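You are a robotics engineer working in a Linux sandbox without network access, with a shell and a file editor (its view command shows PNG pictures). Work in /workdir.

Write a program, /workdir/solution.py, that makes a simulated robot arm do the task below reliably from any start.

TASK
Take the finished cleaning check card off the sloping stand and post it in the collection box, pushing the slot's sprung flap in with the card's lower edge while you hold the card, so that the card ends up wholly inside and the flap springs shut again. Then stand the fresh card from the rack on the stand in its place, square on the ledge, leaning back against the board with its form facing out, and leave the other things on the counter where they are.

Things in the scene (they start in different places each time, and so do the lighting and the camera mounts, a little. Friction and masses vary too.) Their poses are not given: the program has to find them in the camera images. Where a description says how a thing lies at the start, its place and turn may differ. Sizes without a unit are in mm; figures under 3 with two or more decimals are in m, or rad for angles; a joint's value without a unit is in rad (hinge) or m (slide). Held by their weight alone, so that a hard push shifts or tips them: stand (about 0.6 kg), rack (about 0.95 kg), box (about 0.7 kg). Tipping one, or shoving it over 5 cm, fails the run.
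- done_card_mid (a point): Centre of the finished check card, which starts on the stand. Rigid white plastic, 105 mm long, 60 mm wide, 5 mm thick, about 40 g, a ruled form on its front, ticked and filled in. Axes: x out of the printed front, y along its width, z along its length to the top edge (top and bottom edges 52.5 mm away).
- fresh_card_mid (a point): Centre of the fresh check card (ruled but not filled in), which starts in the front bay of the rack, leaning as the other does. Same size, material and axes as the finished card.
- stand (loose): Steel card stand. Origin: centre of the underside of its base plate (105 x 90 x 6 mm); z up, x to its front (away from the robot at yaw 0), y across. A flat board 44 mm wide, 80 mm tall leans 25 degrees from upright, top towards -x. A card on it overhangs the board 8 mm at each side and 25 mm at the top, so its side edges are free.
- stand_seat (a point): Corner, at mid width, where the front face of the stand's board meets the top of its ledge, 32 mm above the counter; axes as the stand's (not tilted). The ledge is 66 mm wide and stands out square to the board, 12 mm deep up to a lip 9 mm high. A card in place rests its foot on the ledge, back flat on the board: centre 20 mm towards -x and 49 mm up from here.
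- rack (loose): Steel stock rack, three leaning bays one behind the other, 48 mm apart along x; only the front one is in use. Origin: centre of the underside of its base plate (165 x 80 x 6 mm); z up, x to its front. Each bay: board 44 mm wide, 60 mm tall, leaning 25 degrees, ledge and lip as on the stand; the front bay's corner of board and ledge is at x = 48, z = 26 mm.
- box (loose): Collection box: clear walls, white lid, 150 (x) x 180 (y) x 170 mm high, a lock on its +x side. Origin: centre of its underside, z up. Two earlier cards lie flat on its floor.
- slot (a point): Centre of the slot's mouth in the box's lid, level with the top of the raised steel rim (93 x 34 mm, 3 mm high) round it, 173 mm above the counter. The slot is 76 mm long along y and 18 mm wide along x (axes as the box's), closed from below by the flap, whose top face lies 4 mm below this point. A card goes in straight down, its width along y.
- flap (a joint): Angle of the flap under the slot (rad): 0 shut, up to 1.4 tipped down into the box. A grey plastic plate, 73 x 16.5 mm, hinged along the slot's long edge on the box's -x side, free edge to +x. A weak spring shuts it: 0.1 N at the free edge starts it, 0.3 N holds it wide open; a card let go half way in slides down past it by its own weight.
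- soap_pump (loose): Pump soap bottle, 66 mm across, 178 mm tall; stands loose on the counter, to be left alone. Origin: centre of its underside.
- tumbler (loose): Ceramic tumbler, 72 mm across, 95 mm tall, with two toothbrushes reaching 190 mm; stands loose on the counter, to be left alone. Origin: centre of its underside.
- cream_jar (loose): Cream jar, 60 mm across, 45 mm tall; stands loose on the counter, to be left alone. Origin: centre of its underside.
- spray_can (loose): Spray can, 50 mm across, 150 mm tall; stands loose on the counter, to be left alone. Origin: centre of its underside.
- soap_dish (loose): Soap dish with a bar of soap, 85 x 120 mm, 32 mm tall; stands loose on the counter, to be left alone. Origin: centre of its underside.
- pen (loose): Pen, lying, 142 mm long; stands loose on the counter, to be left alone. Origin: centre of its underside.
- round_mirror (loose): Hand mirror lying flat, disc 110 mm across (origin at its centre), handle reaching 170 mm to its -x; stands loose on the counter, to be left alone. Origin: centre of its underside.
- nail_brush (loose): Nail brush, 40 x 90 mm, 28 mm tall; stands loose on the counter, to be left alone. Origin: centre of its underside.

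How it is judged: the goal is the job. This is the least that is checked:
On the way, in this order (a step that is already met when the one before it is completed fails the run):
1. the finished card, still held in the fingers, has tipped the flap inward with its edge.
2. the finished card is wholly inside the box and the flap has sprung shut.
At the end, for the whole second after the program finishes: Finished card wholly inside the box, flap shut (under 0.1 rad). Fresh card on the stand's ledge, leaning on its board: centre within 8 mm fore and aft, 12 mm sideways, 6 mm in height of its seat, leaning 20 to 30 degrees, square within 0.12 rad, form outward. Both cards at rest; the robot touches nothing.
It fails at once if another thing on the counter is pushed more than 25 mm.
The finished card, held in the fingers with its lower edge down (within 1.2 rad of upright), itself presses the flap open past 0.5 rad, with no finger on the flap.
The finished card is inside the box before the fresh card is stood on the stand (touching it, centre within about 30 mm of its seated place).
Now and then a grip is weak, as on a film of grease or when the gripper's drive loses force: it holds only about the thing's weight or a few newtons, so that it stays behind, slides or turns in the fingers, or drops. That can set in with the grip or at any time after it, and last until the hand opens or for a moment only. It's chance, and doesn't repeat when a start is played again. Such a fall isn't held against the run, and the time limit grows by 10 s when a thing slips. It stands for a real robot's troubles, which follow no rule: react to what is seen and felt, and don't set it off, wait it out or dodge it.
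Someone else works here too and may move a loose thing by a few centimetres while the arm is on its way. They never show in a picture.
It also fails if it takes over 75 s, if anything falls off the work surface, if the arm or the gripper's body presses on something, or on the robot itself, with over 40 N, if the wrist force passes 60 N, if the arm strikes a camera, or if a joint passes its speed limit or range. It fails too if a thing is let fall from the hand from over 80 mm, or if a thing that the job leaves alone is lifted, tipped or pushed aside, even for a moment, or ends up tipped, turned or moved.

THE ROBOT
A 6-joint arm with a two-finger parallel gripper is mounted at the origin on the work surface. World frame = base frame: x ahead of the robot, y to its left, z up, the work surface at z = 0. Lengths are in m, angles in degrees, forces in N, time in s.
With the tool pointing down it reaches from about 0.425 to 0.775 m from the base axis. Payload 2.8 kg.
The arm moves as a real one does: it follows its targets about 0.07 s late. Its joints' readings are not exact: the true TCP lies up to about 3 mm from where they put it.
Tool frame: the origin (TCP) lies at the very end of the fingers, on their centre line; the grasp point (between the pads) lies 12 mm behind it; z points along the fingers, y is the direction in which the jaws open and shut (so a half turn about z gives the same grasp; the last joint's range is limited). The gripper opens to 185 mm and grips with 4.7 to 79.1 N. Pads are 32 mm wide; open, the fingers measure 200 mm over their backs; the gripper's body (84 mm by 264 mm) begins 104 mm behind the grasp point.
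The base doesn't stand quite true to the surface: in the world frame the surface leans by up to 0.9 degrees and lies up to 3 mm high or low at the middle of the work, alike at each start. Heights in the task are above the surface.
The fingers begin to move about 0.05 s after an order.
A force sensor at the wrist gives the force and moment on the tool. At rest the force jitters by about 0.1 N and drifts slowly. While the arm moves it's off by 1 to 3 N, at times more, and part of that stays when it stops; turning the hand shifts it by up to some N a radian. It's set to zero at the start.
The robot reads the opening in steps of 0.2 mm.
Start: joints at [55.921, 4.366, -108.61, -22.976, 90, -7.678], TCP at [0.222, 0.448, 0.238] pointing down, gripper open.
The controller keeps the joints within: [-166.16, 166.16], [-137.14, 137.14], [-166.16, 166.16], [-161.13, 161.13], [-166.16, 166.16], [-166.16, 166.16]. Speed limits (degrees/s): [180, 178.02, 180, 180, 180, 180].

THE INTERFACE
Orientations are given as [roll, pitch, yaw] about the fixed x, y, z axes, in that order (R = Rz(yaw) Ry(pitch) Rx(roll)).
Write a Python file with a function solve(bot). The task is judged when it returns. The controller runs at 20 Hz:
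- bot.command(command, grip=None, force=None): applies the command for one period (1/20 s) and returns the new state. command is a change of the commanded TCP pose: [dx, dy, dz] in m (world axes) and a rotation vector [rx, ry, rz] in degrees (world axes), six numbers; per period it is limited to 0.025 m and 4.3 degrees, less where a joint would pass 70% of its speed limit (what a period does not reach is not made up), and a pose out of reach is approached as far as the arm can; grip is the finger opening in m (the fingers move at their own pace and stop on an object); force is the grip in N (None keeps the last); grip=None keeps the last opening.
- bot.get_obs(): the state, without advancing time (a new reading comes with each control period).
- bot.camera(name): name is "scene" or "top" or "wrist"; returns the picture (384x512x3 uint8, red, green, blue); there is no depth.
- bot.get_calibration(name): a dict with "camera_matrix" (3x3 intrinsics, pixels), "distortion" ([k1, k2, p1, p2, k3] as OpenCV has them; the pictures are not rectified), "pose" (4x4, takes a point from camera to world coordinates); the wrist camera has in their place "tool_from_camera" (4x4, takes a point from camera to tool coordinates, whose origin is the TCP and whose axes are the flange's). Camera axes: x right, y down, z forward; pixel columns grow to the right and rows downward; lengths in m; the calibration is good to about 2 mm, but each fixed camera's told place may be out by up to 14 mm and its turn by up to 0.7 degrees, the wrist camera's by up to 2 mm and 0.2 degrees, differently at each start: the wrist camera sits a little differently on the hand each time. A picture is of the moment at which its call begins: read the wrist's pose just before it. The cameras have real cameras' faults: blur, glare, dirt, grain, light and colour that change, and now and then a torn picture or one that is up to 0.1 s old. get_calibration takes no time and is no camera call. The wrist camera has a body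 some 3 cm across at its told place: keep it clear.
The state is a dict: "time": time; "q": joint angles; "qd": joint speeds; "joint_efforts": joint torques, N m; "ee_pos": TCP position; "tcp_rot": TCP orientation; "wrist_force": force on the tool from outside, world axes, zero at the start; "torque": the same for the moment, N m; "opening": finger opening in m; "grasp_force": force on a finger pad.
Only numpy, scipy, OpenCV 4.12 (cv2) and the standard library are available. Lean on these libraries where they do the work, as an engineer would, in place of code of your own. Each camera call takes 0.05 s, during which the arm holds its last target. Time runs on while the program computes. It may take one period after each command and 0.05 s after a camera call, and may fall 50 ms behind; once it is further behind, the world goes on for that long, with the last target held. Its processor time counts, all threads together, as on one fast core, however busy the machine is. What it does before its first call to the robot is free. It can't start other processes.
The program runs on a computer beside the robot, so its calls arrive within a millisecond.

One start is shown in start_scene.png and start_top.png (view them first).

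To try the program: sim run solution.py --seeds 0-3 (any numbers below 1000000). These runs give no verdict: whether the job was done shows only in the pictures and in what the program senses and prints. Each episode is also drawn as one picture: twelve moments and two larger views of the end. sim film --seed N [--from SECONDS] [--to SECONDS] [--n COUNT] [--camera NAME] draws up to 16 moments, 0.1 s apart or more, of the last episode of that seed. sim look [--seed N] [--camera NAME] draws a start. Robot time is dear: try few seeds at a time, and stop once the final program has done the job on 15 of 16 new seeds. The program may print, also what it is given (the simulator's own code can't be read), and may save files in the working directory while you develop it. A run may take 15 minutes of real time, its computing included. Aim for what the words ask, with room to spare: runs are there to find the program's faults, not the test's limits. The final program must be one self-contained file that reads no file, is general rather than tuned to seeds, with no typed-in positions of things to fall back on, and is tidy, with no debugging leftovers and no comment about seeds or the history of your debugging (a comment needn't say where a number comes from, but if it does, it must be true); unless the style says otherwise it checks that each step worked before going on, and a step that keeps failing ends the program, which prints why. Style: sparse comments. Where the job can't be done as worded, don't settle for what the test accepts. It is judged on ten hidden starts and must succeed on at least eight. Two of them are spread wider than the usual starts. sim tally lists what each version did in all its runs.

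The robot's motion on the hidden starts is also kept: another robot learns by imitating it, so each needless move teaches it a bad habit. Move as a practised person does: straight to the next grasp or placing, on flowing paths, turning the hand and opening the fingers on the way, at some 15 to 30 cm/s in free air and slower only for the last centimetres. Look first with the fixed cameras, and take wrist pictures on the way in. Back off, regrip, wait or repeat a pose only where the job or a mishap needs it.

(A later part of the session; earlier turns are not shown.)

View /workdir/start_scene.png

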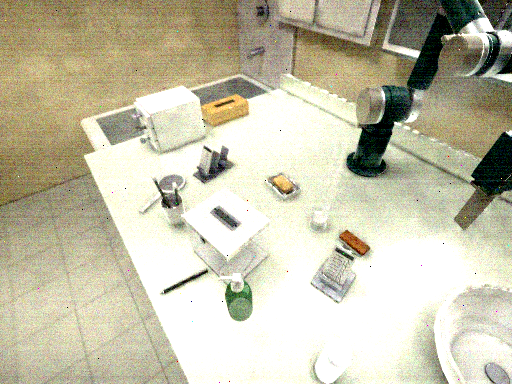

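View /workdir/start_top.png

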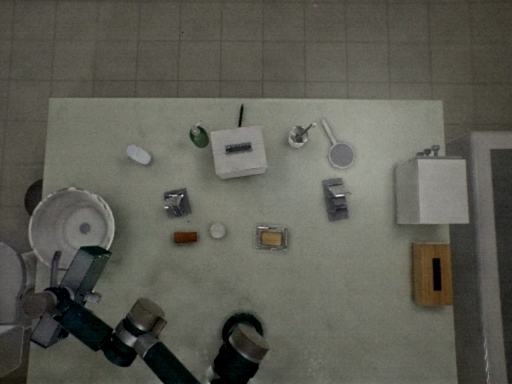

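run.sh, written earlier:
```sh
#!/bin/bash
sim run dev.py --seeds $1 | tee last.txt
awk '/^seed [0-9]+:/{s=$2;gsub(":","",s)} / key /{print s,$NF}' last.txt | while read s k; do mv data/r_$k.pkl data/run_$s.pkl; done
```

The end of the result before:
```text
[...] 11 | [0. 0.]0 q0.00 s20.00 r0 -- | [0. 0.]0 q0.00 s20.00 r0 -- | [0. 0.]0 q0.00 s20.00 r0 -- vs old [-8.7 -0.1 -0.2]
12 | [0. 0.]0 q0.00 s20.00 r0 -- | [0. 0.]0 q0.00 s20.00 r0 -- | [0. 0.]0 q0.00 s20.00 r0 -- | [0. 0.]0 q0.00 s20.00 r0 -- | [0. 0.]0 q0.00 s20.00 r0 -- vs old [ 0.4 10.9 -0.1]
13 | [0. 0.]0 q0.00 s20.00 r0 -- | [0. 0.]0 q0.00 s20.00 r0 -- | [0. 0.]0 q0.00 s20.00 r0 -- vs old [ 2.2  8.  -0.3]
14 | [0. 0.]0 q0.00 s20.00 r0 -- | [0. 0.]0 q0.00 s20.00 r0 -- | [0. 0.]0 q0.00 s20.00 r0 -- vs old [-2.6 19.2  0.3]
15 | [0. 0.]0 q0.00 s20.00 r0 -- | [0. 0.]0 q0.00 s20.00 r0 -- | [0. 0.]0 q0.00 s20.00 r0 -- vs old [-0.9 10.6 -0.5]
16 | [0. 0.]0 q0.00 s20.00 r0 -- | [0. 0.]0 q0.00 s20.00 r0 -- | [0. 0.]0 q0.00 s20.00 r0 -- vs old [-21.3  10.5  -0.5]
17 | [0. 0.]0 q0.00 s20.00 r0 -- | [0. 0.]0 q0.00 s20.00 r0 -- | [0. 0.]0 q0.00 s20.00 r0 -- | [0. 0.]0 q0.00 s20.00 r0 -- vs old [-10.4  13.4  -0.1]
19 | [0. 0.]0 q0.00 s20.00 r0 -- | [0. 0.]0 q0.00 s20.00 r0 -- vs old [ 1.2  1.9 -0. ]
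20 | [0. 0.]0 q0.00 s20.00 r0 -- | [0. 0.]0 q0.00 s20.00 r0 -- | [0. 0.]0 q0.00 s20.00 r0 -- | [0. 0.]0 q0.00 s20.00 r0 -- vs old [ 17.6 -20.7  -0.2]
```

```bash
cd /workdir && wc -l solution.py && cat solution.py | sed -n 1,520p
```

```bash
cd /workdir && cat solution.py | sed -n 521,1200p
```

```bash
cd /workdir && for f in dev.py run.sh inject.py t13.py replay.py show.py lg.py ends.py fin.py ed.py t3.py cfg.json; do echo "=== $f"; cat $f; done; ls data; sim tally | tail -30
```

```text
867 solution.py
"""Post the finished check card in the box, then stand the fresh card on the stand.

Things are found by fitting edge models to the pictures: roughly with the fixed cameras,
then closely with the wrist camera on each way in. Cards are pinched at their free top.
"""
import itertools
from collections import deque, namedtuple

import cv2
import numpy as np
from scipy import ndimage
from scipy.spatial.transform import Rotation

cv2.setNumThreads(1)

MM = 1e-3
DT = 0.05


class Mishap(Exception):
    """A step went wrong in a way that is worth another try."""


class Failure(Exception):
    """The job cannot go on."""


# ---------------------------------------------------------------- geometry

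def shift(x=0.0, y=0.0, z=0.0):
    T = np.eye(4)
    T[:3, 3] = x, y, z
    return T


def pose(p=(0, 0, 0), yaw=0.0, lean=0.0):
    """Turned by yaw about z, then its top leant towards its own -x (degrees)."""
    T = shift(*p)
    T[:3, :3] = Rotation.from_euler("ZY", [yaw, -lean], degrees=True).as_matrix()
    return T


inv = np.linalg.inv
norm = np.linalg.norm


def apply(T, points):
    return points @ T[:3, :3].T + T[:3, 3]


def offset(A, B):
    """Translation and rotation vector, in the outer axes, that take pose A to pose B."""
    return np.r_[B[:3, 3] - A[:3, 3], Rotation.from_matrix(B[:3, :3] @ A[:3, :3].T).as_rotvec()]


def moved(A, d):
    T = A.copy()
    T[:3, 3] += d[:3]
    T[:3, :3] = Rotation.from_rotvec(d[3:]).as_matrix() @ A[:3, :3]
    return T


def size_of(d):
    """One length for an offset: a turn counts as the way it moves a point 0.1 m off."""
    return np.hypot(norm(d[..., :3], axis=-1), 0.1 * norm(d[..., 3:], axis=-1))


def yaw_of(T):
    return np.degrees(np.arctan2(-T[0, 1], T[1, 1]))


def apart(A, B):
    return norm(A[:2, 3] - B[:2, 3])


def grid(half_x, half_y, step):
    x, y = (np.arange(-round(h / step), round(h / step) + 1) * step for h in (half_x, half_y))
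    return np.array(np.meshgrid(x, y, [0.0], indexing="ij")).reshape(3, -1).T


def information(mm, degrees):
    return np.diag(np.r_[np.multiply(mm, MM), np.radians(degrees)] ** -2.0)


ORIGIN = np.eye(4)
# The counter's height over x and y in the base frame, measured by touching it.
COUNTER_SLOPE, COUNTER_HEIGHT = np.array([0.0136, 0.0085]), -8.9 * MM


def on_counter(xy, yaw, height=0.0):
    T = moved(pose(yaw=yaw), np.r_[0, 0, 0, COUNTER_SLOPE[1], -COUNTER_SLOPE[0], 0])
    T[:3, 3] = xy[0], xy[1], COUNTER_HEIGHT + COUNTER_SLOPE @ xy[:2] + height
    return T


# ---------------------------------------------------------------- shapes

class Block:
    """A cuboid (mm) in a frame, with the weights of its outline and of its inner edges.

    trust scales these in the close fit: shadows blur the edges that lie on the counter.
    """

    def __init__(self, T, x, y, z, outline=0.0, inner=0.0, trust=1.0, solid=True, spacing=8):
        lo, hi = np.array([x, y, z], float).T * MM
        self.T, self.half = T @ shift(*(lo + hi) / 2), (hi - lo) / 2
        self.weights, self.solid, self.spacing = (outline, inner, trust), solid, spacing * MM
        self.corners = apply(T, np.array(list(itertools.product(x, y, z))) * MM)

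    def edges(self):
        """Rows of: point, tangent, the normals of the two faces, the three weights."""
        axes, rows = self.T[:3, :3].T, []
        for i in range(3):
            j, k = (i + 1) % 3, (i + 2) % 3
            n = round(2 * self.half[i] / self.spacing)
            for a, b, s in itertools.product((-1, 1), (-1, 1), range(n)):
                p = (self.T[:3, 3] + ((2 * s + 1) / n - 1) * self.half[i] * axes[i]
                     + a * self.half[j] * axes[j] + b * self.half[k] * axes[k])
                rows.append(np.r_[p, axes[i], a * axes[j], b * axes[k], self.weights])
        return rows


class Shape:
    def __init__(self, blocks):
        self.solids = [b for b in blocks if b.solid]
        self.to_solid = inv(np.array([b.T for b in self.solids]))
        self.half = np.array([b.half for b in self.solids])[:, None] - 0.1 * MM
        self.rows = np.array([row for b in blocks if b.weights[0] for row in b.edges()])
        self.centre = self.rows[:, :3].mean(0)

    def hides(self, points, eye):
        R, t = self.to_solid[:, :3, :3].transpose(0, 2, 1), self.to_solid[:, None, :3, 3]
        start, ray = points @ R + t, (eye - points) @ R + 1e-12
        a, b = (-self.half - start) / ray, (self.half - start) / ray
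        enter, leave = np.minimum(a, b).max(2), np.maximum(a, b).min(2)
        return ((enter < leave) & (leave > 0)).any(0)

    def edges_seen(self, T, eye, close):
        """Points and tangents (outer axes, from the shape's origin) and their weights."""
        eye, r = apply(inv(T), eye), self.rows
        one, other = (((eye - r[:, :3]) * r[:, c:c + 3]).sum(1) > 0 for c in (6, 9))
        weight = np.where(one & other, r[:, 13], r[:, 12] * (one | other)) * (r[:, 14] if close else 1)
        r, weight = r[weight > 0], weight[weight > 0]
        keep = ~self.hides(r[:, :3], eye)
        return r[keep, :3] @ T[:3, :3].T, r[keep, 3:6] @ T[:3, :3].T, weight[keep]


LEAN = 25.0
CARD_LENGTH, CARD_WIDTH, CARD_THICKNESS = 105 * MM, 60 * MM, 5 * MM
SLOT = shift(z=173 * MM)
STAND_SEAT = pose((22 * MM, 0, 32 * MM), lean=LEAN)
RACK_SEAT = pose((48 * MM, 0, 26 * MM), lean=LEAN)
ABOVE_FOOT = shift(z=CARD_LENGTH / 2)
SEATED = shift(x=CARD_THICKNESS / 2) @ ABOVE_FOOT


def card_blocks(T):
    body = Block(T, (-2.5, 2.5), (-30, 30), (-52.5, 52.5), 1.0, 0.4, spacing=5)
    header = Block(T, (2.5, 2.55), (-24.5, 24.5), (36, 46), 0.8, solid=False, spacing=7)
    return [body, header]


def bay_blocks(seat, height, trust):
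    board = Block(seat, (-3, 0), (-22, 22), (0, height), 0.5, 0.3, trust, spacing=6)
    ledge = Block(seat, (-3, 14), (-33, 33), (-3, 0))
    lip = Block(seat, (12, 14), (-33, 33), (-3, 9), 0.3, 0, trust)
    return [board, ledge, lip]


STAND_BLOCKS = [Block(ORIGIN, (-52.5, 52.5), (-45, 45), (0, 6), 1.0, 0, 0.3)] + bay_blocks(STAND_SEAT, 80, 1.5)
RACK_BLOCKS = [Block(ORIGIN, (-82.5, 82.5), (-40, 40), (0, 6), 1.0, 0, 0.2)] + [
    b for i in range(3) for b in bay_blocks(shift(x=-48 * MM * i) @ RACK_SEAT, 60, 0.5)]
STAND_SHADOW = Block(ORIGIN, (-56.5, 56.5), (-49, 49), (0, 0.05), 0.6, 0, 0.4, solid=False)
CARD = Shape(card_blocks(ORIGIN))
EMPTY_STAND = Shape(STAND_BLOCKS + [STAND_SHADOW])
FULL_STAND = Shape(STAND_BLOCKS + card_blocks(STAND_SEAT @ SEATED))
EMPTY_RACK = Shape(RACK_BLOCKS)
FULL_RACK = Shape(RACK_BLOCKS + card_blocks(RACK_SEAT @ SEATED))
BOX = Shape([Block(ORIGIN, (-77, 77), (-92, 92), (160, 170), 0.5, spacing=14),
             Block(ORIGIN, (-17, 17), (-46.5, 46.5), (170, 173), 1.0, spacing=6),
             Block(ORIGIN, (-9, 9), (-38, 38), (173, 173.05), 0.6, solid=False, spacing=6)])


def hand_blocks(opening):
    h = opening / MM / 2
    fingers = [Block(ORIGIN, (-16, 16), y, (-116, 0)) for y in ((h, h + 10), (-h - 10, -h))]
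    return fingers + [Block(ORIGIN, (-40, 18), (-132, 132), (-170, -110))]


def pad_faces(opening):
    h = opening / MM / 2
    pads = Shape([Block(ORIGIN, (-15, 15), y, (-57, -1), 1.0, spacing=4) for y in ((h, h + 1), (-h - 1, -h))])
    pads.rows = pads.rows[np.abs(pads.rows[:, 1]) < (h + 0.5) * MM]
    return pads


# ---------------------------------------------------------------- vision

class Camera:
    def __init__(self, calibration):
        self.K = np.asarray(calibration["camera_matrix"], float)
        self.maps = cv2.initUndistortRectifyMap(self.K, np.asarray(calibration["distortion"], float),
                                                None, self.K, (512, 384), cv2.CV_32FC1)
        self.mount = np.asarray(calibration.get("pose", calibration.get("tool_from_camera")), float)


class View:
    """A rectified picture with its edge directions, evened out for light and grain."""

    def __init__(self, camera, picture, blur):
        self.camera = camera
        self.place(ORIGIN)
        median = cv2.medianBlur(picture, 3)
        picture = np.where(cv2.absdiff(picture, median) > 60, median, picture)
        image = cv2.remap(picture.astype(np.float32), *camera.maps, cv2.INTER_LINEAR,
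                          borderMode=cv2.BORDER_REPLICATE)
        self.plain = cv2.GaussianBlur(image, (0, 0), blur)
        self.image = self.plain / (cv2.blur(self.plain, (41, 41)) + 0.3 * float(image[::8, ::8].mean()) + 1)
        gx, gy = (cv2.Sobel(self.image, cv2.CV_32F, *d, scale=1 / 8) for d in ((1, 0), (0, 1)))
        xx, yy, xy = (cv2.transform(a * b, np.ones((1, 3))) for a, b in ((gx, gx), (gy, gy), (gx, gy)))
        self.noise = max(float(np.sqrt(np.median((xx + yy)[:280:4, ::4]))), 0.003)
        power = cv2.blur(xx + yy, (3, 3)) + (2.5 * self.noise) ** 2
        self.direction = cv2.merge([(xx - yy) / power, 2 * xy / power])
        self.hidden = np.zeros(xx.shape, np.uint8)

    def place(self, carrier):
        T = carrier @ self.camera.mount
        self.eye, self.P = T[:3, 3], self.camera.K @ inv(T)[:3]

    def project(self, points):
        h = points @ self.P[:, :3].T + self.P[:, 3]
        return h[:, :2] / h[:, 2:], h[:, 2]

    def cover(self, blocks, T=ORIGIN):
        """Ignore the part of the picture that these blocks take up."""
        for block in blocks:
            hull = cv2.convexHull(self.project(apply(T, block.corners))[0].round().astype(np.int32))
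            cv2.fillConvexPoly(self.hidden, hull, 1)
            cv2.polylines(self.hidden, [hull], True, 1, 5)
        self.direction[self.hidden > 0] = 0

    def edges(self, shape, T, close=True, balanced=True):
        """The shape's edge points in the picture; the last item tells those in plain view."""
        points, tangents, weight = shape.edges_seen(T, self.eye, close)
        px, depth = self.project(points + T[:3, 3])
        along = self.project(points + T[:3, 3] + MM * tangents)[0] - px
        length = norm(along, axis=1)
        keep = (depth > 0.05) & (length * depth > 0.2 * MM * self.camera.K[0, 0])
        plain = keep & (px > 5).all(1) & (px < (506, 378)).all(1)
        plain[plain] = self.hidden[tuple(px[plain].round().astype(int).T[::-1])] == 0
        # Edges along and across the picture get a like say, however few of one kind there are.
        level = np.abs(along[:, 0]) > 2 * np.abs(along[:, 1])
        share = np.clip(weight[plain & level].sum() / (weight[plain].sum() + 1e-9), 0.2, 0.8)
        weight = weight / np.where(level, 2 * share, 2 - 2 * share) if balanced else weight
        return points[keep], px[keep], along[keep] / length[keep, None], weight[keep], plain[keep]

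    def scores(self, shape, poses, shifts, spread, count=90, close=False, balanced=False):
        """How well the shape's edges lie along the picture's, for each pose and each shift of it."""
        field = cv2.GaussianBlur(self.direction, (0, 0), spread) if spread else self.direction
        dh = (shifts @ self.P[:, :3].T).astype(np.float32)
        out = np.zeros((len(poses), len(shifts)), np.float32)
        for i, T in enumerate(poses):
            points, _, along, weight, _ = self.edges(shape, T, close, balanced)
            if len(points) < 8:
                continue
            pick = np.linspace(0, len(points) - 1, min(count, len(points))).astype(int)
            (tx, ty), weight = along[pick].T, weight[pick] / weight[pick].sum()
            h = ((points[pick] + T[:3, 3]) @ self.P[:, :3].T + self.P[:, 3]).astype(np.float32)
            u, v, w = (dh[:, c, None] + h[:, c] for c in range(3))
            seen = cv2.remap(field, u / w, v / w, cv2.INTER_LINEAR).reshape(len(shifts), -1)
            wanted = np.c_[ty * ty - tx * tx, -2 * tx * ty] * weight[:, None]
            out[i] = np.einsum("ij,j", seen, wanted.ravel().astype(np.float32))
        return out

    def search(self, shape, poses, shifts, spread):
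        scores = self.scores(shape, poses, shifts, spread, 90 if spread else 200, not spread, True)
        i, j = np.unravel_index(scores.argmax(), scores.shape)
        return shift(*shifts[j]) @ poses[i], float(scores[i, j])

    def fit(self, shape, T, prior, prior_info, reaches=(2, 2, 2)):
        """Pull the shape's edges onto the picture's; gives the pose and the share of edges met."""
        for reach in reaches:
            *edges, plain = self.edges(shape, T)
            points, px, along, weight = (a[plain] for a in edges)
            if len(points) < 15:
                return T, 0.0
            normal = along[:, ::-1] * (1, -1)
            error, clear = self.nearest_edges(px, along, normal, reach)
            depth = self.project(points + T[:3, 3])[1]
            J = (normal @ self.P[:2, :3] - (normal * px).sum(1)[:, None] * self.P[2, :3]) / depth[:, None]
            J = np.c_[J, np.cross(points, J)]
            d, pull = np.zeros(6), prior_info @ offset(T, prior)
            for scale in (0.6 * reach, 0.4 * reach, 0.4 * reach):
                w = 0.3 * weight * clear / (1 + ((error - J @ d) / scale) ** 2) ** 2
                d = np.linalg.solve((J.T * w) @ J + prior_info, J.T @ (w * error) + pull)
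            T = moved(T, d)
        met = weight * clear * (np.abs(error - J @ d) < 1.0)
        return T, float(met.sum() / max(weight.sum(), 0.6 * edges[3].sum()))

    def nearest_edges(self, px, along, normal, reach):
        """For each point, the way along its normal to an edge, and how clear that edge is."""
        steps = np.arange(-reach - 1, reach + 1.1, 0.5)
        samples = (px[:, None, None] + normal[:, None, None] * steps[:, None]
                   + along[:, None, None] * np.linspace(-3, 3, 5)[:, None, None])
        profile = cv2.remap(self.image, samples.reshape(len(px), -1, 2).astype(np.float32), None,
                            cv2.INTER_LINEAR, borderMode=cv2.BORDER_REPLICATE)
        profile = profile.reshape(len(px), 5, -1, 3).mean(1)
        slope = norm(profile[:, 2:] - profile[:, :-2], axis=2)
        left, mid, right, steps = slope[:, :-2], slope[:, 1:-1], slope[:, 2:], steps[2:-2]
        peaks = mid * (mid >= left) * (mid > right)
        best = np.arange(len(px)), (peaks * np.exp(-0.5 * (steps / reach) ** 2)).argmax(1)
        bend = np.maximum(2 * mid[best] - left[best] - right[best], 1e-9)
        error = steps[best[1]] + np.clip(0.25 * (right[best] - left[best]) / bend, -0.25, 0.25)
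        return error, peaks[best] ** 2 / (peaks[best] ** 2 + (1.5 * self.noise) ** 2)


YAWS = np.arange(-36, 37, 12)
CELL, TILE = 9 * MM, 31
REACH_CORNER, REACH_TILES = np.array([0.26, -0.555]), (2, 4)


def score_map(view, shape):
    """Scores over the part of the counter that the arm can reach, by yaw, x and y."""
    half = TILE // 2 * CELL
    shifts = grid(half, half, CELL)

    def tile(*index):
        poses = [on_counter(REACH_CORNER + half + np.multiply(index, TILE * CELL), yaw) for yaw in YAWS]
        return view.scores(shape, poses, shifts, 0.9, 60).reshape(-1, TILE, TILE)

    return np.block([[tile(i, j) for j in range(REACH_TILES[1])] for i in range(REACH_TILES[0])])


def candidates(views, shape, count):
    """The likeliest (score, pose) of a shape in the fixed views, which may disagree a little."""
    maps = [score_map(view, shape) for view in views]
    total = sum(ndimage.maximum_filter(m, (1, 5, 5)) + 0.05 * m for m in maps)
    shifts, found = grid(27 * MM, 27 * MM, 3 * MM), []
    for _ in range(count):
        k, i, j = np.unravel_index(total.argmax(), total.shape)
        total[:, max(i - 6, 0):i + 7, max(j - 6, 0):j + 7] = -1
        poses = [on_counter(REACH_CORNER + (i * CELL, j * CELL), YAWS[k] + turn) for turn in range(-8, 9, 4)]
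        scores = np.array([view.scores(shape, poses, shifts, 0, 140) for view in views])
        turn = scores.max(2).sum(0).argmax()
        best = scores[:, turn].max(1)
        place = np.average(shifts[scores[:, turn].argmax(1)], 0, np.maximum(best, 0.01) ** 4)
        found.append((best.mean(), shift(*place) @ poses[turn]))
    return found


Match = namedtuple("Match", "T quality score")


class Thing:
    """Something standing on the counter, followed in the wrist pictures."""

    PRIOR = information((50, 50, 1.5), (0.25, 0.25, 10))

    def __init__(self, name, shape, T):
        self.name, self.shape, self.T = name, shape, T
        self.doubt, self.quality, self.confirmed = 20 * MM, 0.0, False

    def observe(self, view, tools):
        """tools: the tool's pose now and in the two periods before, as the picture may be late."""
        rough, _ = view.search(self.shape, self.turned(self.T, range(-15, 16, 5)), grid(0.068, 0.068, 4 * MM), 1.2)
        here, anywhere = self.match(view, self.T, (-2, 0, 2)), self.match(view, rough, (-4, -2, 0, 2, 4))
        best = here if here.quality + here.score > anywhere.quality + anywhere.score - 0.04 else anywhere
        self.quality, self.confirmed = best.quality, False
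        if best.quality < 0.4 and best.score < 0.4:
            return
        options = [self.seen_from(best.T, view.eye, tool @ inv(tools[0])) for tool in tools]
        smear = apart(*options[:2])
        age = int(np.argmin([apart(T, self.T) + age * self.doubt for age, T in enumerate(options)]))
        jump, noise = apart(options[age], self.T), 0.7 * MM + 0.4 * smear
        self.confirmed = jump < 4 * MM and smear < 3 * MM
        doubt = max(np.hypot(self.doubt, MM), jump)
        gain = doubt ** 2 / (doubt ** 2 + noise ** 2)
        self.T, self.doubt = moved(self.T, gain * offset(self.T, options[age])), doubt * np.sqrt(1 - gain)

    def seen_from(self, T, eye, change):
        """Where a match puts the thing if the camera was displaced by change."""
        centre = apply(T, self.shape.centre)
        eye, seen = apply(change, np.array([eye, centre]))
        level = eye + (seen - eye) * (centre[2] - eye[2]) / (seen[2] - eye[2])
        return shift(*level) @ pose(yaw=yaw_of(change @ T) - yaw_of(T)) @ shift(*-centre) @ T

    @staticmethod
    def turned(T, turns):
        return [on_counter(T[:2, 3], yaw_of(T) + turn) for turn in turns]

    def match(self, view, T, turns):
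        T, score = view.search(self.shape, self.turned(T, turns), grid(10 * MM, 10 * MM, 1.25 * MM), 0)
        return Match(*view.fit(self.shape, T, T, self.PRIOR), score)


class Holder(Thing):
    """The stand or the rack."""

    def __init__(self, name, empty, full, seat, T):
        super().__init__(name, full, T)
        self.empty, self.full, self.local_seat = empty, full, seat

    @property
    def seat(self):
        return self.T @ self.local_seat

    def card_seen(self, view):
        """The pose, in the seat's frame, of a card that leans on this holder, or None."""
        poses = [self.seat @ shift(x=(lean - LEAN) * 1.4 * MM) @ pose(lean=lean - LEAN) @ SEATED for lean in (25, 27, 29)]
        T, score = view.search(CARD, poses, grid(5 * MM, 22 * MM, MM) @ self.T[:3, :3].T, 0)
        T, quality = view.fit(CARD, T, T, information((3, 5, 1), (1, 2, 3)))
        self.last_card = score, quality
        return inv(self.seat) @ T if quality + score > 1.2 else None


# ---------------------------------------------------------------- arm

DOWN = np.diag([1.0, -1.0, -1.0, 1.0])
# Link lengths fitted to the arm's joint and TCP readings.
SHOULDER, SIDE, UPPER_ARM, FOREARM, WRIST, HAND = 0.26358, 0.06682, 0.36394, 0.2775, 0.21233, 0.27965
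EASY_JOINTS = np.array([(-150, 150), (-60, 110), (-152, -24), (-140, 140), (25, 155), (-158, 158)])
FAST, SLOW, CREEP = 0.27, 0.07, 0.012
ACCELERATION, TURN_RATE, JOINT_RATE = 0.7, np.radians(55), 80.0

Key = namedtuple("Key", "T speed blend", defaults=(FAST, 0.0))


def joints(T):
    """Joint angles (degrees) for tool poses, elbow up; a pose too far off gets a straight elbow."""
    T = np.reshape(T, (-1, 4, 4))
    x, y, z = (T[:, :3, 3] - HAND * T[:, :3, 2]).T
    out = np.sqrt(np.maximum(x * x + y * y - SIDE ** 2, 1e-9))
    q1 = np.arctan2(y, x) - np.arctan2(SIDE, out)
    wrist = Rotation.from_euler("z", -q1[:, None]) * Rotation.from_matrix(T[:, :3, :3] @ DOWN[:3, :3])
    pitch, roll, spin = wrist.as_euler("YXZ").T
    r, h = out - WRIST * np.cos(pitch), z - SHOULDER + WRIST * np.sin(pitch)
    bend = np.arccos(np.clip((r * r + h * h - UPPER_ARM ** 2 - FOREARM ** 2) / (2 * UPPER_ARM * FOREARM), -1, 1))
    q2 = np.arctan2(r, h) - np.arctan2(FOREARM * np.sin(bend), UPPER_ARM + FOREARM * np.cos(bend))
    return np.degrees([q1, q2, -bend, pitch + np.pi / 2 - q2 - bend, np.pi / 2 + roll, -spin]).T


def within_reach(*poses):
    q = joints(np.array(poses))
    return bool(((q > EASY_JOINTS[:, 0]) & (q < EASY_JOINTS[:, 1])).all())


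def to_vector(T):
    return np.r_[T[:3, 3], Rotation.from_matrix((T @ DOWN)[:3, :3]).as_euler("YXZ")]


def to_pose(vectors):
    T = np.broadcast_to(np.eye(4), vectors.shape[:-1] + (4, 4)).copy()
    T[..., :3, :3], T[..., :3, 3] = Rotation.from_euler("YXZ", vectors[..., 3:]).as_matrix(), vectors[..., :3]
    return T @ DOWN


class Path:
    """A timed way from rest to rest through key poses, with its corners rounded."""

    def __init__(self, start, keys):
        X = np.array([to_vector(T) for T in [start] + [k.T for k in keys]])
        legs = np.maximum(size_of(np.diff(X, axis=0)), 1e-6)
        blends = np.r_[0, [k.blend for k in keys[:-1]], 0]
        room = np.minimum(1, legs / np.maximum(blends[:-1] + blends[1:], 1e-9))
        pieces, limits, marks = [X[:1]], [], []
        for i, key in enumerate(keys):
            leave = X[i + 1] + (X[i] - X[i + 1]) * blends[i + 1] * room[i] / legs[i]
            pieces.append(np.linspace(pieces[-1][-1], leave, int(legs[i] / (2 * MM)) + 3)[1:])
            if blends[i + 1]:
                join = X[i + 1] + (X[i + 2] - X[i + 1]) * blends[i + 1] * room[i + 1] / legs[i + 1]
                s = np.linspace(0, 1, 30)[1:, None]
                pieces.append((1 - s) ** 2 * leave + 2 * s * (1 - s) * X[i + 1] + s ** 2 * join)
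            marks.append(sum(map(len, pieces)) - 1)
            limits += [key.speed] * (marks[-1] - len(limits))
        X = np.vstack(pieces)
        self.times = self.timing(X, np.array(limits))
        self.X, self.key_times, self.duration = X, self.times[marks], self.times[-1]

    @staticmethod
    def timing(X, limits):
        dX = np.diff(X, axis=0)
        ds = np.maximum(size_of(dX), 1e-7)
        dq = np.abs(np.diff(joints(to_pose(X)), axis=0)).max(1)
        limits = ds / np.max([ds / limits, norm(dX[:, 3:], axis=1) / TURN_RATE, dq / JOINT_RATE], axis=0)
        v = np.r_[0, np.minimum(limits[:-1], limits[1:]), 0]
        real = np.flatnonzero(ds > 1e-5)
        bend = size_of(np.diff(dX[real] / ds[real, None], axis=0)) / np.maximum(ds[real[1:]], MM)
        v[real[1:]] = np.minimum(v[real[1:]], np.sqrt(1.5 * ACCELERATION / (bend + 1e-6)))
        s = 2 * ACCELERATION * np.r_[0, np.cumsum(ds)]
        speeding_up = np.minimum.accumulate(v ** 2 - s) + s
        slowing_down = np.minimum.accumulate((v ** 2 + s)[::-1])[::-1] - s
        v = np.sqrt(np.maximum(np.minimum(speeding_up, slowing_down), 1e-8))
        return np.r_[0, np.cumsum(2 * ds / (v[:-1] + v[1:]))]

    def at(self, t):
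        window = t + DT * np.array([-1, -0.5, 0, 0.5, 1])
        return to_pose(np.array([np.interp(window, self.times, x).mean() for x in self.X.T]))


class Arm:
    def __init__(self, bot):
        self.bot = bot
        self.obs = bot.get_obs()
        self.target = self.pose
        self.grip = self.force = None
        self.history = deque([(self.obs["time"], self.pose)], maxlen=6)

    @property
    def pose(self):
        T = shift(*self.obs["ee_pos"])
        T[:3, :3] = Rotation.from_euler("xyz", self.obs["tcp_rot"], degrees=True).as_matrix()
        return T

    def step(self, T=None):
        """One period towards T, no further than the controller will go, so that its target stays known."""
        d = np.zeros(6)
        if T is not None:
            d = offset(self.target, T)
            dq = np.abs(np.diff(joints([self.target, T]), axis=0)).max()
            d /= max(1, norm(d[:3]) / 0.024, np.degrees(norm(d[3:])) / 4.2, dq / 6.0)
```

```text
            self.target = moved(self.target, d)
        self.read(self.bot.command(np.r_[d[:3], np.degrees(d[3:])], grip=self.grip, force=self.force))

    def read(self, obs):
        self.obs = obs
        self.history.append((obs["time"], self.pose))

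    def recent_poses(self):
        self.read(self.bot.get_obs())
        times = np.array([t for t, _ in self.history])
        return [self.history[np.abs(self.obs["time"] - age * DT - times).argmin()][1] for age in range(3)]

    def wait(self, done, seconds):
        for _ in range(round(seconds / DT)):
            self.step()
            if done(self.obs):
                return True
        return False


# ---------------------------------------------------------------- the job

GRIP_FORCE, SEATING_FORCE, EDGE_FORCE = 20.0, 8.0, 70.0
WIDE_OPEN = 0.185
OVER_BOX = 0.2
SNAP_TIMES = (1.2, 0.7, 0.35, 0.1)
PINCH_LEANS = (16, 13, 10, 7, 4, 0)
TRIES = 5
HALF_TURN = pose(yaw=180)


def raised(T, z):
    return shift(z=max(z - T[2, 3], 0)) @ T


def pinch(depth, side):
    """The card's pose in the tool's frame when its top lies depth deep between the pads."""
    return inv(pose((0, 0, CARD_LENGTH / 2 - depth), yaw=side) @ DOWN)


def room_to_lean(lean):
    """The opening in which a card may lean on its board while the hand leans less."""
    return 2 * (CARD_LENGTH * np.sin(np.radians(abs(LEAN - lean))) + 12 * MM)


def on_ledge(seat, lean, out=0.0, up=0.0):
    """A card with its foot near a seat's corner."""
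    return seat @ shift(CARD_THICKNESS / 2 + out, 0, up) @ pose(lean=lean - LEAN) @ ABOVE_FOOT


def lean_at(seat, hold, leans=PINCH_LEANS):
    """The first of the leans at which the arm can hold a card at a seat, or None."""
    for lean in leans:
        tool = on_ledge(seat, lean) @ inv(hold)
        if within_reach(tool, tool @ shift(z=-0.07), shift(z=0.16) @ tool):
            return lean
    return None


class Job:
    def __init__(self, bot):
        self.bot, self.arm = bot, Arm(bot)
        self.cameras = {name: Camera(bot.get_calibration(name)) for name in ("top", "scene", "wrist")}
        self.box = self.stand = self.rack = None
        self.pad_views = 0
        self.posted = False
        # The card being dealt with is on a holder, in the hand or lying loose.
        self.holder = self.hold = self.loose = None
        self.held_width, self.backwards, self.last_seen = None, False, None

    def run(self):
        self.survey()
        for _ in range(TRIES):
            try:
                return self.work()
            except Mishap as mishap:
                print(f"Mishap: {mishap}")
                self.regroup()
        raise Failure("too many mishaps")

    def work(self):
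        if self.loose is not None:
            self.retrieve()
        leaving = None
        if not self.posted:
            if self.hold is None:
                self.pick(13 * MM, self.rack)
            self.post()
            leaving = self.check_slot
        if self.holder is self.rack or self.backwards:
            self.pick(18 * MM, self.stand, leaving)
        if self.hold is not None:
            self.stand_up(self.stand)
        self.check_stand()

    def survey(self):
        views = [View(self.cameras[name], self.bot.camera(name), 0.8) for name in ("top", "scene")]
        box = candidates(views, BOX, 1)[0][1]
        stands, racks = ([c for c in candidates(views, shape, 4) if apart(c[1], box) > 0.11]
                         for shape in (FULL_STAND, FULL_RACK))
        pairs = [(s + r, S, R) for s, S in stands for r, R in racks if apart(S, R) > 0.12]
        if not pairs:
            raise Failure("the stand and the rack were not found")
        _, stand, rack = max(pairs, key=lambda pair: pair[0])
        self.box = Thing("box", BOX, box)
        self.stand = Holder("stand", EMPTY_STAND, FULL_STAND, STAND_SEAT, stand)
        self.rack = Holder("rack", EMPTY_RACK, FULL_RACK, RACK_SEAT, rack)
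        self.holder = self.stand

    # Looking

    def look(self, thing=None):
        tools, opening = self.arm.recent_poses(), self.arm.obs["opening"]
        view = View(self.cameras["wrist"], self.bot.camera("wrist"), 1.0)
        if self.hold is None and self.pad_views < 4:
            self.centre_camera(view, opening)
        view.cover(hand_blocks(opening))
        if self.hold is not None:
            view.cover(CARD.solids, self.hold)
        view.place(tools[0])
        if thing:
            thing.observe(view, tools)
        return view

    def in_view(self, thing):
        camera = self.cameras["wrist"]
        u, v, w = camera.K @ apply(inv(self.arm.target @ camera.mount) @ thing.T, thing.shape.centre)
        return 40 < u / w < 470 and 30 < v / w < 255

    def centre_camera(self, view, opening):
        """Correct the wrist camera's sideways place by where it sees the pads."""
        prior = information((1, 3, 1), (0.05, 0.05, 0.05))
        T, quality = view.fit(pad_faces(opening), ORIGIN, ORIGIN, prior, (5, 3, 2))
        if quality > 0.45:
            self.pad_views += 1
            view.camera.mount = shift(y=-T[1, 3] / self.pad_views) @ view.camera.mount
            view.place(ORIGIN)

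    def check_hold(self):
        if self.hold is not None:
            self.last_seen = self.arm.pose @ self.hold
            if self.arm.obs["opening"] < self.held_width - 2.5 * MM:
                self.hold = None
                raise Mishap("the card slipped out of the fingers")

    def check_slot(self):
        """The shut flap fills the slot with grey; a card in it or on it would be as white as the lid."""
        view, slot = self.look(self.box), self.box.T @ SLOT

        def brightness(xs):
            points = np.array([(x, y, 0) for x in xs for y in range(-10, 31, 2)]) * MM
            px = view.project(apply(slot, points))[0].astype(np.float32).reshape(len(xs), -1, 2)
            return np.median(cv2.remap(view.plain, px, None, cv2.INTER_LINEAR).mean(2), axis=1)

        ratio = brightness(range(-5, 6, 2)).max() / brightness((-25, -22, 22, 25)).max()
        self.last_slot = ratio
        if ratio > 0.93:
            self.posted, self.holder = False, None
            raise Mishap("the flap does not look shut")

    def check_stand(self):
        for _ in range(3):
            card = self.stand.card_seen(self.look(self.stand))
            if card is not None:
                error = offset(SEATED, card)
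                self.last_error = error
                if (np.abs(error) < (7 * MM, 11 * MM, 6 * MM, 0.1, 0.085, 0.11)).all():
                    return
            self.arm.step()
        raise Mishap("the fresh card does not sit right on the stand")

    # Moving

    def travel(self, keys, thing=None, gate=-1, guard=None, on_gate=None, leaving=None):
        """Follow the keys, bending the way as the pictures correct the place of the thing it leads to.

        The key numbered gate is passed only once that place is confirmed. guard is a key's number
        and a force: beyond that key the force stops the hand, and the result says so.
        """
        arm, path = self.arm, Path(self.arm.target, keys)
        t_gate = path.key_times[gate]
        t_guard = path.key_times[guard[0]] if guard else np.inf
        t_clear = min(path.key_times[1] if self.hold is not None else 0.8, t_gate - 0.5)
        snaps = [t_gate - s for s in SNAP_TIMES if t_gate - s > t_clear - 0.3] if thing else []
        planned = thing.T if thing else None
        t, rate, waited, passed, forces = -DT, 1.0, 0, False, []
        bent, bending = np.zeros(6), np.zeros(6)
        while t < path.duration or size_of(bending) > 0.2 * MM:
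            T = path.at(max(t, t_gate))
            wanted = offset(T, thing.T @ inv(planned) @ T) if thing else np.zeros(6)
            bending += 0.3 * (wanted - bent) - 0.8 * bending
            bending /= max(1, size_of(bending) / (6 * MM))
            bent += bending
            known = not thing or thing.confirmed or (waited > 15 and thing.doubt < 2.5 * MM)
            ready = passed or (known and size_of(wanted - bent) < 3 * MM)
            rate = min(rate + 0.34, 1.0 if ready or snaps else max(t_gate + 0.1 - t, 0) / 0.15)
            t += rate * DT
            snap = bool(snaps) and t >= snaps[0]
            if snap:
                snaps = snaps[1:]
                snap = not snaps or self.in_view(thing)
            elif not (snaps or ready):
                waited += 1
                if waited > 40:
                    raise Mishap(f"the {thing.name} was not seen where expected")
                snap = waited % 3 == 2 and not thing.confirmed
            glance = leaving is not None and t > 0.35
            # The arm holds its target during a picture, so lead by half a period before it.
            arm.step(moved(path.at(t + 0.5 * rate * DT * (snap or glance)), bent))
            self.check_hold()
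            forces.append(arm.obs["wrist_force"])
            if passed and t >= t_guard and norm(forces[-1] - np.median(forces[-12:], axis=0)) > guard[1]:
                arm.step(shift(z=0.5 * MM) @ arm.pose)
                return True
            if glance:
                leaving()
                leaving = None
            elif snap:
                self.look(thing)
            elif ready and not (passed or snaps) and t >= t_gate:
                passed = True
                if on_gate:
                    on_gate()
            t += rate * DT * (snap or glance)
        return False

    def crossing(self, start, end, below):
        """Keys for the way between two poses over the things; below: how far the load hangs."""
        box = self.box.T
        ends = apply(inv(box), np.array([start[:3, 3], end[:3, 3]]))
        gaps = norm(np.maximum(np.abs(ends[:, :2]) - (0.077, 0.092), 0), axis=1)
        height = box[2, 3] + OVER_BOX + below if apart(start, end) > 0.05 else max(start[2, 3], end[2, 3])
        keys = [Key(raised(T, height), FAST, np.clip(gap, 0.05, 0.15)) for T, gap in zip((start, end), gaps)]
        return keys[1:] if start[2, 3] > height - 0.01 else keys

    def lift_keys(self, end):
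        start = self.arm.target
        along = (start @ self.hold)[:3, 2]
        clear = shift(*(0.6 * along * (along[2] > 0.7) + (0, 0, 0.4)) * 14 * MM) @ start
        below = max(T[2, 3] - apply(T @ self.hold, CARD.solids[0].corners)[:, 2].min() for T in (start, end))
        return [Key(clear, 0.055, 0.004)] + self.crossing(clear, end, below)

    def close(self, hold, width):
        arm = self.arm
        arm.grip, self.last_seen = max(width - 15 * MM, 0), arm.pose @ hold
        arm.wait(lambda obs: obs["opening"] < width + MM, 1.0)
        arm.wait(lambda obs: obs["grasp_force"] > 0.6 * arm.force, 0.15)
        if abs(arm.obs["opening"] - width) > 2.5 * MM:
            raise Mishap("the fingers did not close on the card")
        self.hold, self.held_width = hold, width

    def release(self, opening, enough):
        self.hold, self.arm.grip = None, opening
        if not self.arm.wait(lambda obs: obs["opening"] > enough, 1.0):
            raise Failure("the fingers do not open")

    # The steps

    def pick(self, depth, next_holder, leaving=None):
        """Pinch the card's free top; the closing fingers draw it off the board."""
        arm, holder = self.arm, self.holder
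        turn = 180 if self.backwards and self.posted else 0

        def merit(side):
            reached = [lean_at(h.seat, pinch(depth, s)) is not None for h, s in ((holder, side), (next_holder, side + turn))]
            return reached, -abs(np.degrees(to_vector(arm.target)[5]) - side)

        side = max((90, -90), key=merit)
        lean = lean_at(holder.seat, pinch(depth, side))
        if lean is None:
            raise Failure(f"the card on the {holder.name} is out of reach")
        depth = max(depth, CARD_LENGTH * (1 - np.cos(np.radians(LEAN - lean))) + 9 * MM)
        goal = on_ledge(holder.seat, lean, out=0.5 * MM) @ inv(pinch(depth, side))
        gate, near = (goal @ shift(z=-depth - gap) for gap in (12 * MM, 45 * MM))
        keys = self.crossing(arm.target, near, 0.015) + [Key(near, FAST, 0.015), Key(gate, 0.11), Key(goal, SLOW)]
        arm.grip, arm.force = room_to_lean(lean), GRIP_FORCE
        if self.travel(keys, holder, gate=-2, guard=(-2, 8.0), leaving=leaving):
            raise Mishap("the fingers met something on the way to the card")
        self.close(pinch(depth, side + turn), CARD_THICKNESS)
        self.hold[2, 3] += (inv(arm.pose) @ arm.target)[2, 3]
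        holder.shape, self.holder, self.backwards = holder.empty, None, False

    def post(self):
        """Push the card in up to the fingertips, so that it has as little as possible left to fall."""
        arm, slot = self.arm, self.box.T @ SLOT
        foot = self.hold @ inv(ABOVE_FOOT)

        def entering(depth, lean):
            return slot @ pose(lean=lean) @ shift(z=-depth) @ inv(foot)

        lean = next((a for a in range(0, 31, 2) if within_reach(shift(z=0.04) @ entering(0, a))), None)
        if lean is None:
            raise Failure("the slot is out of reach")
        depth = foot[2, 3] - 2 * MM
        last_lean = next((a for a in range(0, lean, 2) if within_reach(entering(depth, a))), lean)
        depth -= 10 * MM * np.sin(np.radians(last_lean))
        gate = shift(z=8 * MM) @ entering(0, lean)
        keys = self.lift_keys(shift(z=32 * MM) @ gate) + [
            Key(gate, 0.08), Key(entering(8 * MM, lean), 0.05),
            Key(entering(depth - 2.5 * MM, last_lean), 0.15), Key(entering(depth, last_lean), CREEP)]
        stopped = self.travel(keys, self.box, gate=-4, guard=(-4, 7.0))
        if stopped and (inv(self.box.T @ SLOT) @ arm.pose @ foot)[2, 3] > -CARD_LENGTH / 2:
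            raise Mishap("the card stuck in the slot")
        self.release(0.05, 0.012)
        self.posted, self.holder = True, self.rack

    def stand_up(self, holder):
        """Lower the card's foot until it is felt on the ledge, then let it lean back."""
        arm, pinched = self.arm, self.held_width == CARD_THICKNESS
        lean = lean_at(holder.seat, self.hold) if pinched else LEAN - 1
        if lean is None:
            raise Failure(f"the {holder.name} is out of reach")
        near, gate, low, goal = (on_ledge(holder.seat, lean, out * MM, up * MM) @ inv(self.hold)
                                 for out, up in ((8, 62), (3, 26), (1, 6), (0, -4)))
        keys = self.lift_keys(near) + [Key(near, FAST, 0.015), Key(gate, 0.11), Key(low, 0.06), Key(goal, 0.02)]

        def loosen():
            arm.force = SEATING_FORCE if pinched else EDGE_FORCE

        self.travel(keys, holder, gate=-3, guard=(-3, 4.0), on_gate=loosen)
        opening = room_to_lean(lean) if pinched else CARD_WIDTH + 25 * MM
        self.release(opening, opening - 15 * MM)
        holder.shape, self.holder = holder.full, holder
        self.travel([Key(arm.target @ shift(z=-0.06 if pinched else -0.08), 0.2)])

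    # Mishaps

    def regroup(self):
        arm = self.arm
        near = (self.holder.seat if self.holder else self.last_seen)[:3, 3]
        arm.grip = WIDE_OPEN
        spin = np.degrees(to_vector(arm.target)[5])
        over = pose((near[0], near[1], 0.26), yaw=spin) @ DOWN
        self.travel([Key(raised(arm.target, 0.24), FAST, 0.03), Key(over)])
        arm.wait(lambda obs: False, 0.6)
        self.look()
        self.travel([Key(shift(y=0.08) @ over)])
        arm.wait(lambda obs: False, 0.3)
        self.look()
        raise Failure("todo")


def solve(bot):
    try:
        Job(bot).run()
    except Failure as reason:
        print(f"Stopped: {reason}")
```

```text
=== dev.py
import sys,pickle,zlib,time,traceback,os,json; sys.path.insert(0,'/workdir')
import numpy as np, solution as S
np.set_printoptions(precision=1,suppress=True,linewidth=200)
CFG=json.load(open('/workdir/cfg.json')) if os.path.exists('/workdir/cfg.json') else {}
class Rec:
    def __init__(s,b): s.b=b;s.log=[];s.pics=[];s.hook=None
    def command(s,c,grip=None,force=None):
        if s.hook: grip,force=s.hook(grip,force)
        o=s.b.command(c,grip=grip,force=force);s.log.append((np.array(c),grip,force,o));return o
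    def get_obs(s): return s.b.get_obs()
    def get_calibration(s,n): return s.b.get_calibration(n)
    def camera(s,n):
        o=s.b.get_obs();im=s.b.camera(n);s.pics.append(dict(name=n,obs=o,im=im));return im
def f(T): return '%s %s'%(T[:3,3]*1e3,S.Rotation.from_matrix(T[:3,:3]).as_euler('xyz',degrees=True))
def solve(bot):
    r=Rec(bot);now=lambda:'%5.2f'%bot.get_obs()['time']
    V=CFG.get('v',1)
    class J(S.Job): pass
    def look(self,thing=None,*a,**k):
        t=time.process_time();h0=self.hold;T0=thing.T if thing else None
        v=S.Job.look(self,thing,*a,**k);p=r.pics[-1];p.update(hold=self.hold,hold0=h0,thing=thing and (thing.name,thing.T,T0,[k for k,x in vars(S).items() if x is thing.shape][0]))
        s=now()+' look'
        if thing: s+=' %s %s q%.2f %s'%(thing.name,f(thing.T),thing.quality if hasattr(thing,'quality') else thing.last[1],'ok' if thing.confirmed else '--')
        p['mount']=self.cameras['wrist'].mount
        if V>1 or V and thing and not thing.confirmed: print(s,'%dms'%((time.process_time()-t)*1e3))
        return v
    J.look=look
    def wrap(n):
        def g(self,*a,**k):
            try: x=getattr(S.Job,n)(self,*a,**k)
            except S.Mishap as e: print(now(),n,'MISHAP',e);raise
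            o=self.arm.obs
            if V>1 or n not in('travel',) or x: print(now(),n,x if isinstance(x,(bool,str)) else '',o['ee_pos']*1e3,'open %.1f F %.1f'%(o['opening']*1e3,o['grasp_force']),'q3 %.0f'%o['q'][2])
            if n=='survey': print('   ',*[t.name+f(t.T) for t in(self.box,self.stand,self.rack)])
            return x
        setattr(J,n,g)
    for n in CFG.get('wrap',('survey','pick','post','stand_up','travel')): wrap(n)
    job=J(r)
    key='%08x'%zlib.crc32(bot.get_calibration('top')['pose'].tobytes())
    if CFG.get('inject'):
        import inject; r.hook=inject.make(job,r,CFG['inject'],key)
    try: job.run()
    except (S.Mishap,S.Failure) as e: print('STOPPED',e)
    except Exception: print(traceback.format_exc())
    print('slot',getattr(job,'last_slot',None),'card',getattr(job.stand,'last_card',None),'err',getattr(job,'last_error',np.zeros(6))*[1e3,1e3,1e3,57,57,57])
    r.state=dict(box=job.box.T,stand=job.stand.T,rack=job.rack.T,last=job.last_seen,posted=job.posted)
    q=np.array([l[3]['q'] for l in r.log]);print('q range',q.min(0),q.max(0))
    print(now(),'key',key)
    pickle.dump(dict(state=r.state,log=r.log,pics=r.pics,cal={n:bot.get_calibration(n) for n in('top','scene','wrist')}),open('/workdir/data/r_%s.pkl'%key,'wb'))
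=== run.sh
#!/bin/bash
sim run dev.py --seeds $1 | tee last.txt
awk '/^seed [0-9]+:/{s=$2;gsub(":","",s)} / key /{print s,$NF}' last.txt | while read s k; do mv data/r_$k.pkl data/run_$s.pkl; done
=== inject.py
import numpy as np
def make(job,r,cfg,key):
    rng=np.random.default_rng(int(key,16)+cfg.get('salt',0))
    fresh=cfg.get('fresh',rng.random()<.5);lo,hi=cfg.get('range',(.1,3.4 if fresh else 2.8));delay=rng.uniform(lo,hi);st={}
    def hook(grip,force):
        t=job.arm.obs['time']
        if job.hold is not None and job.posted==fresh and 't0' not in st: st['t0']=t;print('INJECT','fresh' if fresh else 'done','%.2f after %.2f'%(delay,t))
        if 't0' in st and st['t0']+delay<=t<st['t0']+delay+.25 and job.hold is not None: return .0062,force
        return grip,force
    return hook
=== t13.py
from show import *
np.set_printoptions(precision=2,suppress=True,linewidth=220)
rng=np.random.default_rng(0);R={}
for s in range(1,21):
    d=pickle.load(open(f'data/run_{s}.pkl','rb'))
    for k in ('BOX','FULL_STAND','FULL_RACK','EMPTY_STAND'):
        P=[q for q in d['pics'] if q.get('thing') and q['thing'][3]==k and (k!='BOX' or q['hold'] is not None)]
        if not P or (k=='EMPTY_STAND' and s>10): continue
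        p=P[-1];cam=Camera(d['cal']['wrist']);cam.mount=p['mount'];sh=getattr(S,k)
        v=View(cam,p['im'],1.);v.cover(hand_blocks(p['obs']['opening']))
        if p['hold'] is not None: v.cover(CARD.solids,p['hold'])
        tl=[tool(p['obs'])]*3;th=Thing('x',sh,p['thing'][1]);th.observe(v,tl);ref=th.T;m=th.match(v,ref,(-2,0,2))
        errs=[];margin=[]
        for dx,dy in ((9,0),(-9,0),(0,11),(0,-11),(0,20),(0,-20),(15,15),(-30,5)):
            th=Thing('x',sh,ref@pose((dx*MM,dy*MM,0),rng.uniform(-3,3)));th.doubt=.002
            n=th.match(v,th.T,(-2,0,2))
            if apart(n.T,ref)>.004: margin.append(m.quality+m.score-n.quality-n.score)
            th.observe(v,tl);errs.append(apart(th.T,ref)*1e3)
        R.setdefault(k,[]).append((s,max(errs),min(margin+[9]),m.quality,m.score))
for k,r in R.items():
    r=np.array(r);print(k,r[:,0].astype(int));print(' worst',r[:,1].round(1));print(' margin',r[:,2]);print(' q',r[:,3]);print(' s',r[:,4])
=== replay.py
from show import *
np.set_printoptions(precision=1,suppress=True,linewidth=200)
ims=[];which=sys.argv[1]
for s in sys.argv[2:]:
    d=pickle.load(open(f'data/run_{s}.pkl','rb'));cam=Camera(d['cal']['wrist'])
    O=[l[3] for l in d['log']]+[p['obs'] for p in d['pics']];ts=np.array([o['time'] for o in O])
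    P=[p for p in d['pics'] if p.get('thing') and p['thing'][3]==which and (which!='BOX' or p['hold'] is not None)]
    th=Thing('x',getattr(S,which),P[0]['thing'][2])
    if which=='EMPTY_STAND': th.doubt=.001
    line=[]
    for p in P:
        cam.mount=p['mount'];v=View(cam,p['im'],1.);v.cover(hand_blocks(p['obs']['opening']))
        if p['hold'] is not None: v.cover(CARD.solids,p['hold'])
        tools=[tool(O[np.abs(p['obs']['time']-a*.05-ts).argmin()]) for a in range(3)]
        th.observe(v,tools);line.append((th.T,th.quality,th.doubt*1e3,th.T,th.confirmed))
    print(s,*['| %s%.0f q%.2f s%.2f r%.0f %s'%((T-th.T)[:2,3]*1e3,yaw_of(T)-yaw_of(th.T),q,sc,apart(r,th.T)*1e3,'ok' if c else '--') for T,q,sc,r,c in line],'vs old',(th.T-p['thing'][1])[:3,3]*1e3)
    i=overlay(v,p['im'],[(th.shape,th.T)],3.6,(125,115),cam);cv2.putText(i,s,(5,20),0,.7,(255,0,0),2);ims.append(i)
sheet(ims,4)
=== show.py
import sys,pickle; from solution import *; import solution as S; from dv import *
def tool(o):
    T=shift(*o['ee_pos']);T[:3,:3]=Rotation.from_euler('xyz',o['tcp_rot'],degrees=True).as_matrix();return T
if __name__=='__main__':
    d=pickle.load(open(f'data/run_{sys.argv[1]}.pkl','rb'));cam=Camera(d['cal']['wrist']);ims=[]
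    P=[p for p in d['pics'] if p['name']=='wrist']
    if len(sys.argv)>2: P=[p for p in P if float(sys.argv[2])<=p['obs']['time']<=float(sys.argv[3])]
    for p in P:
        cam.mount=p.get('mount',cam.mount);v=View(cam,p['im'],1.);v.cover(hand_blocks(p['obs']['opening']));T=tool(p['obs']);v.place(T);it=[]
        if p.get('thing'): it.append((getattr(S,p['thing'][3]),p['thing'][1]))
        if p.get('hold') is not None: it.append((CARD,T@p['hold']))
        sc=(3,(200,170)) if len(P)<=9 else (2.2,(200,170))
        i=overlay(v,p['im'],it,*sc,cam);cv2.putText(i,'%.2f'%p['obs']['time'],(5,20),0,.6,(255,0,0),2);ims.append(i)
    sheet(ims,3 if len(P)<=9 else 4)
=== lg.py
import sys,pickle,numpy as np
np.set_printoptions(precision=1,suppress=True,linewidth=200)
d=pickle.load(open(f'data/run_{sys.argv[1]}.pkl','rb'))
tp=d['log'][0][3]['ee_pos'].copy();pv=None
for c,g,f,o in d['log']:
    tp+=c[:3]
    if float(sys.argv[2])<=o['time']<=float(sys.argv[3]): print('%.2f'%o['time'],c[:3]*1e3,c[3:],'pos',o['ee_pos']*1e3,'err',(tp-o['ee_pos'])*1e3,'v%.0f'%(np.linalg.norm(o['ee_pos']-pv['ee_pos'])/(o['time']-pv['time'])*1e3 if pv else 0),'F',o['wrist_force'],'%.1f %.1f'%(o['opening']*1e3,o['grasp_force']))
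    pv=o
=== ends.py
import sys,glob,os,cv2,numpy as np
from dv import sheet
ims=[]
for s in sys.argv[1:]:
    f=max(glob.glob(f'pics/film_*_{s}.png'),key=os.path.getmtime);i=cv2.imread(f)[675:]
    a=np.hstack([i[80:330,170:430],i[100:350,720:1060]]).astype(float);a=np.clip(a*240/np.percentile(a,98),0,255).astype('u1');cv2.putText(a,s,(5,20),0,.7,(0,0,255),2);ims.append(a)
sheet(ims,3)
=== fin.py
from show import *
np.set_printoptions(precision=1,suppress=True,linewidth=200)
FINE=Shape([Block(ORIGIN,(-2.5,2.5),(-30,30),(-52.5,52.5),1.0,0.5,spacing=2.5),card_blocks(ORIGIN)[1]])
ims=[]
for s in sys.argv[1:]:
    d=pickle.load(open(f'data/run_{s}.pkl','rb'));cam=Camera(d['cal']['wrist'])
    P=[p for p in d['pics'] if p['name']=='wrist'];p=P[-1];cam.mount=p['mount']
    T0=[q['thing'][1] for q in P if q.get('thing') and q['thing'][0]=='stand'][-1]
    v=View(cam,p['im'],1.);v.cover(hand_blocks(p['obs']['opening']));v.place(tool(p['obs']))
    C=T0@STAND_SEAT@SEATED
    C,sc=v.search(FINE,[C],grid(.008,.016,.001),0)
    C,qc=v.fit(FINE,C,C,information((5,10,1),(1,4,4)),(2,2,2))
    v.cover(CARD.solids,C)
    T,q=v.fit(EMPTY_STAND,T0,T0,Thing.PRIOR)
    R=inv(T@shift(.02,0,.032))@C;e=Rotation.from_matrix(R[:3,:3]).as_euler('ZYX',degrees=True)
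    print(s,'card-seat',R[:3,3]*1e3-(-19.9,0,48.6),'yaw/lean/roll',e*[1,-1,1],'stand moved',(T-T0)[:3,3]*1e3,'q %.2f %.2f %.2f'%(sc,qc,q))
    v.hidden[:]=0;i=overlay(v,p['im'],[(EMPTY_STAND,T),(CARD,C)],4,(110,110),cam);cv2.putText(i,s,(5,20),0,.7,(255,0,0),2);ims.append(i)
sheet(ims,4)
=== ed.py
class Ed:
    def __init__(s,f): s.f=f;s.s=open(f).read()
    def rep(s,a,b):
        assert s.s.count(a)==1,(s.s.count(a),a)
        s.s=s.s.replace(a,b)
    def between(s,a,b,new):
        i=s.s.index(a);j=s.s.index(b,i) if b else len(s.s)
        s.s=s.s[:i]+new+s.s[j:]
    def save(s): open(s.f,'w').write(s.s)
=== t3.py
from vis import *; from dv import *; import pickle,time,sys
ims=[]
f=lambda T:'%4.0f %4.0f %3.0f'%(*T[:2,3]*1e3,yaw_of(T))
for s in range(22):
    d=pickle.load(open(f'data/start_{s}.pkl','rb'));t=time.process_time();V=[]
    for n in ('top','scene'):
        cam=Camera(d[n+'_cal']);V.append(View(cam,np.mean(d[n][:2],0).astype('u1'),cam.mount,.7))
    box,P=layouts(V)
    print('%2d'%s,f(box),*['| %.2f %s, %s'%(a,f(S),f(R)) for a,S,R in P[:2]],'%.2f'%(time.process_time()-t))
    ims.append(overlay(V[0],d['top'][0],[(BOX,box),(FULL_STAND,P[0][1]),(FULL_RACK,P[0][2])],1.6,(280,150),Camera(d['top_cal'])))
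sheet(ims,4)
=== cfg.json
{"inject":{"salt":0},"v":0,"wrap":["stand_up","post"]}
ex1.pkl
maps.pkl
run_1.pkl
run_10.pkl
run_11.pkl
run_12.pkl
run_13.pkl
run_14.pkl
run_15.pkl
run_16.pkl
run_17.pkl
run_18.pkl
run_19.pkl
run_2.pkl
run_20.pkl
run_3.pkl
run_4.pkl
run_5.pkl
run_6.pkl
run_7.pkl
run_8.pkl
run_9.pkl
start_0.pkl
start_1.pkl
start_10.pkl
start_11.pkl
start_12.pkl
start_13.pkl
start_14.pkl
start_15.pkl
start_16.pkl
start_17.pkl
start_18.pkl
start_19.pkl
start_2.pkl
start_20.pkl
start_21.pkl
start_3.pkl
start_4.pkl
start_5.pkl
start_6.pkl
start_7.pkl
start_8.pkl
start_9.pkl
strut.pkl
version 1, cap0.py: 2 runs, on seeds 0-1; peak wrist force 0 N, highest fall 0 mm, largest shift of a thing to be left alone 0 mm
version 2, cap1.py: 1 runs, on seeds 1; peak wrist force 5 N, highest fall 0 mm, largest shift of a thing to be left alone 0 mm
version 3, cap0.py: 20 runs, on seeds 2-21; peak wrist force 0 N, highest fall 0 mm, largest shift of a thing to be left alone 0 mm
version 4, cap2.py: 1 runs, on seeds 1; peak wrist force 44 N, highest fall 0 mm, largest shift of a thing to be left alone 0 mm
version 5, dev.py: 1 runs, on seeds 1; peak wrist force 31 N, highest fall 0 mm, largest shift of a thing to be left alone 0 mm
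version 6, dev.py: 2 runs, on seeds 1-2; peak wrist force 6 N, highest fall 42 mm, largest shift of a thing to be left alone 0 mm
version 7, dev.py: 2 runs, on seeds 1-2; peak wrist force 7 N, highest fall 44 mm, largest shift of a thing to be left alone 0 mm
version 8, dev.py: 8 runs, on seeds 3-10; peak wrist force 10 N, highest fall 54 mm, largest shift of a thing to be left alone 0 mm
version 9, dev.py: 10 runs, on seeds 11-20; peak wrist force 19 N, highest fall 292 mm, largest shift of a thing to be left alone 3 mm
The program as it stands hasn't run.
```

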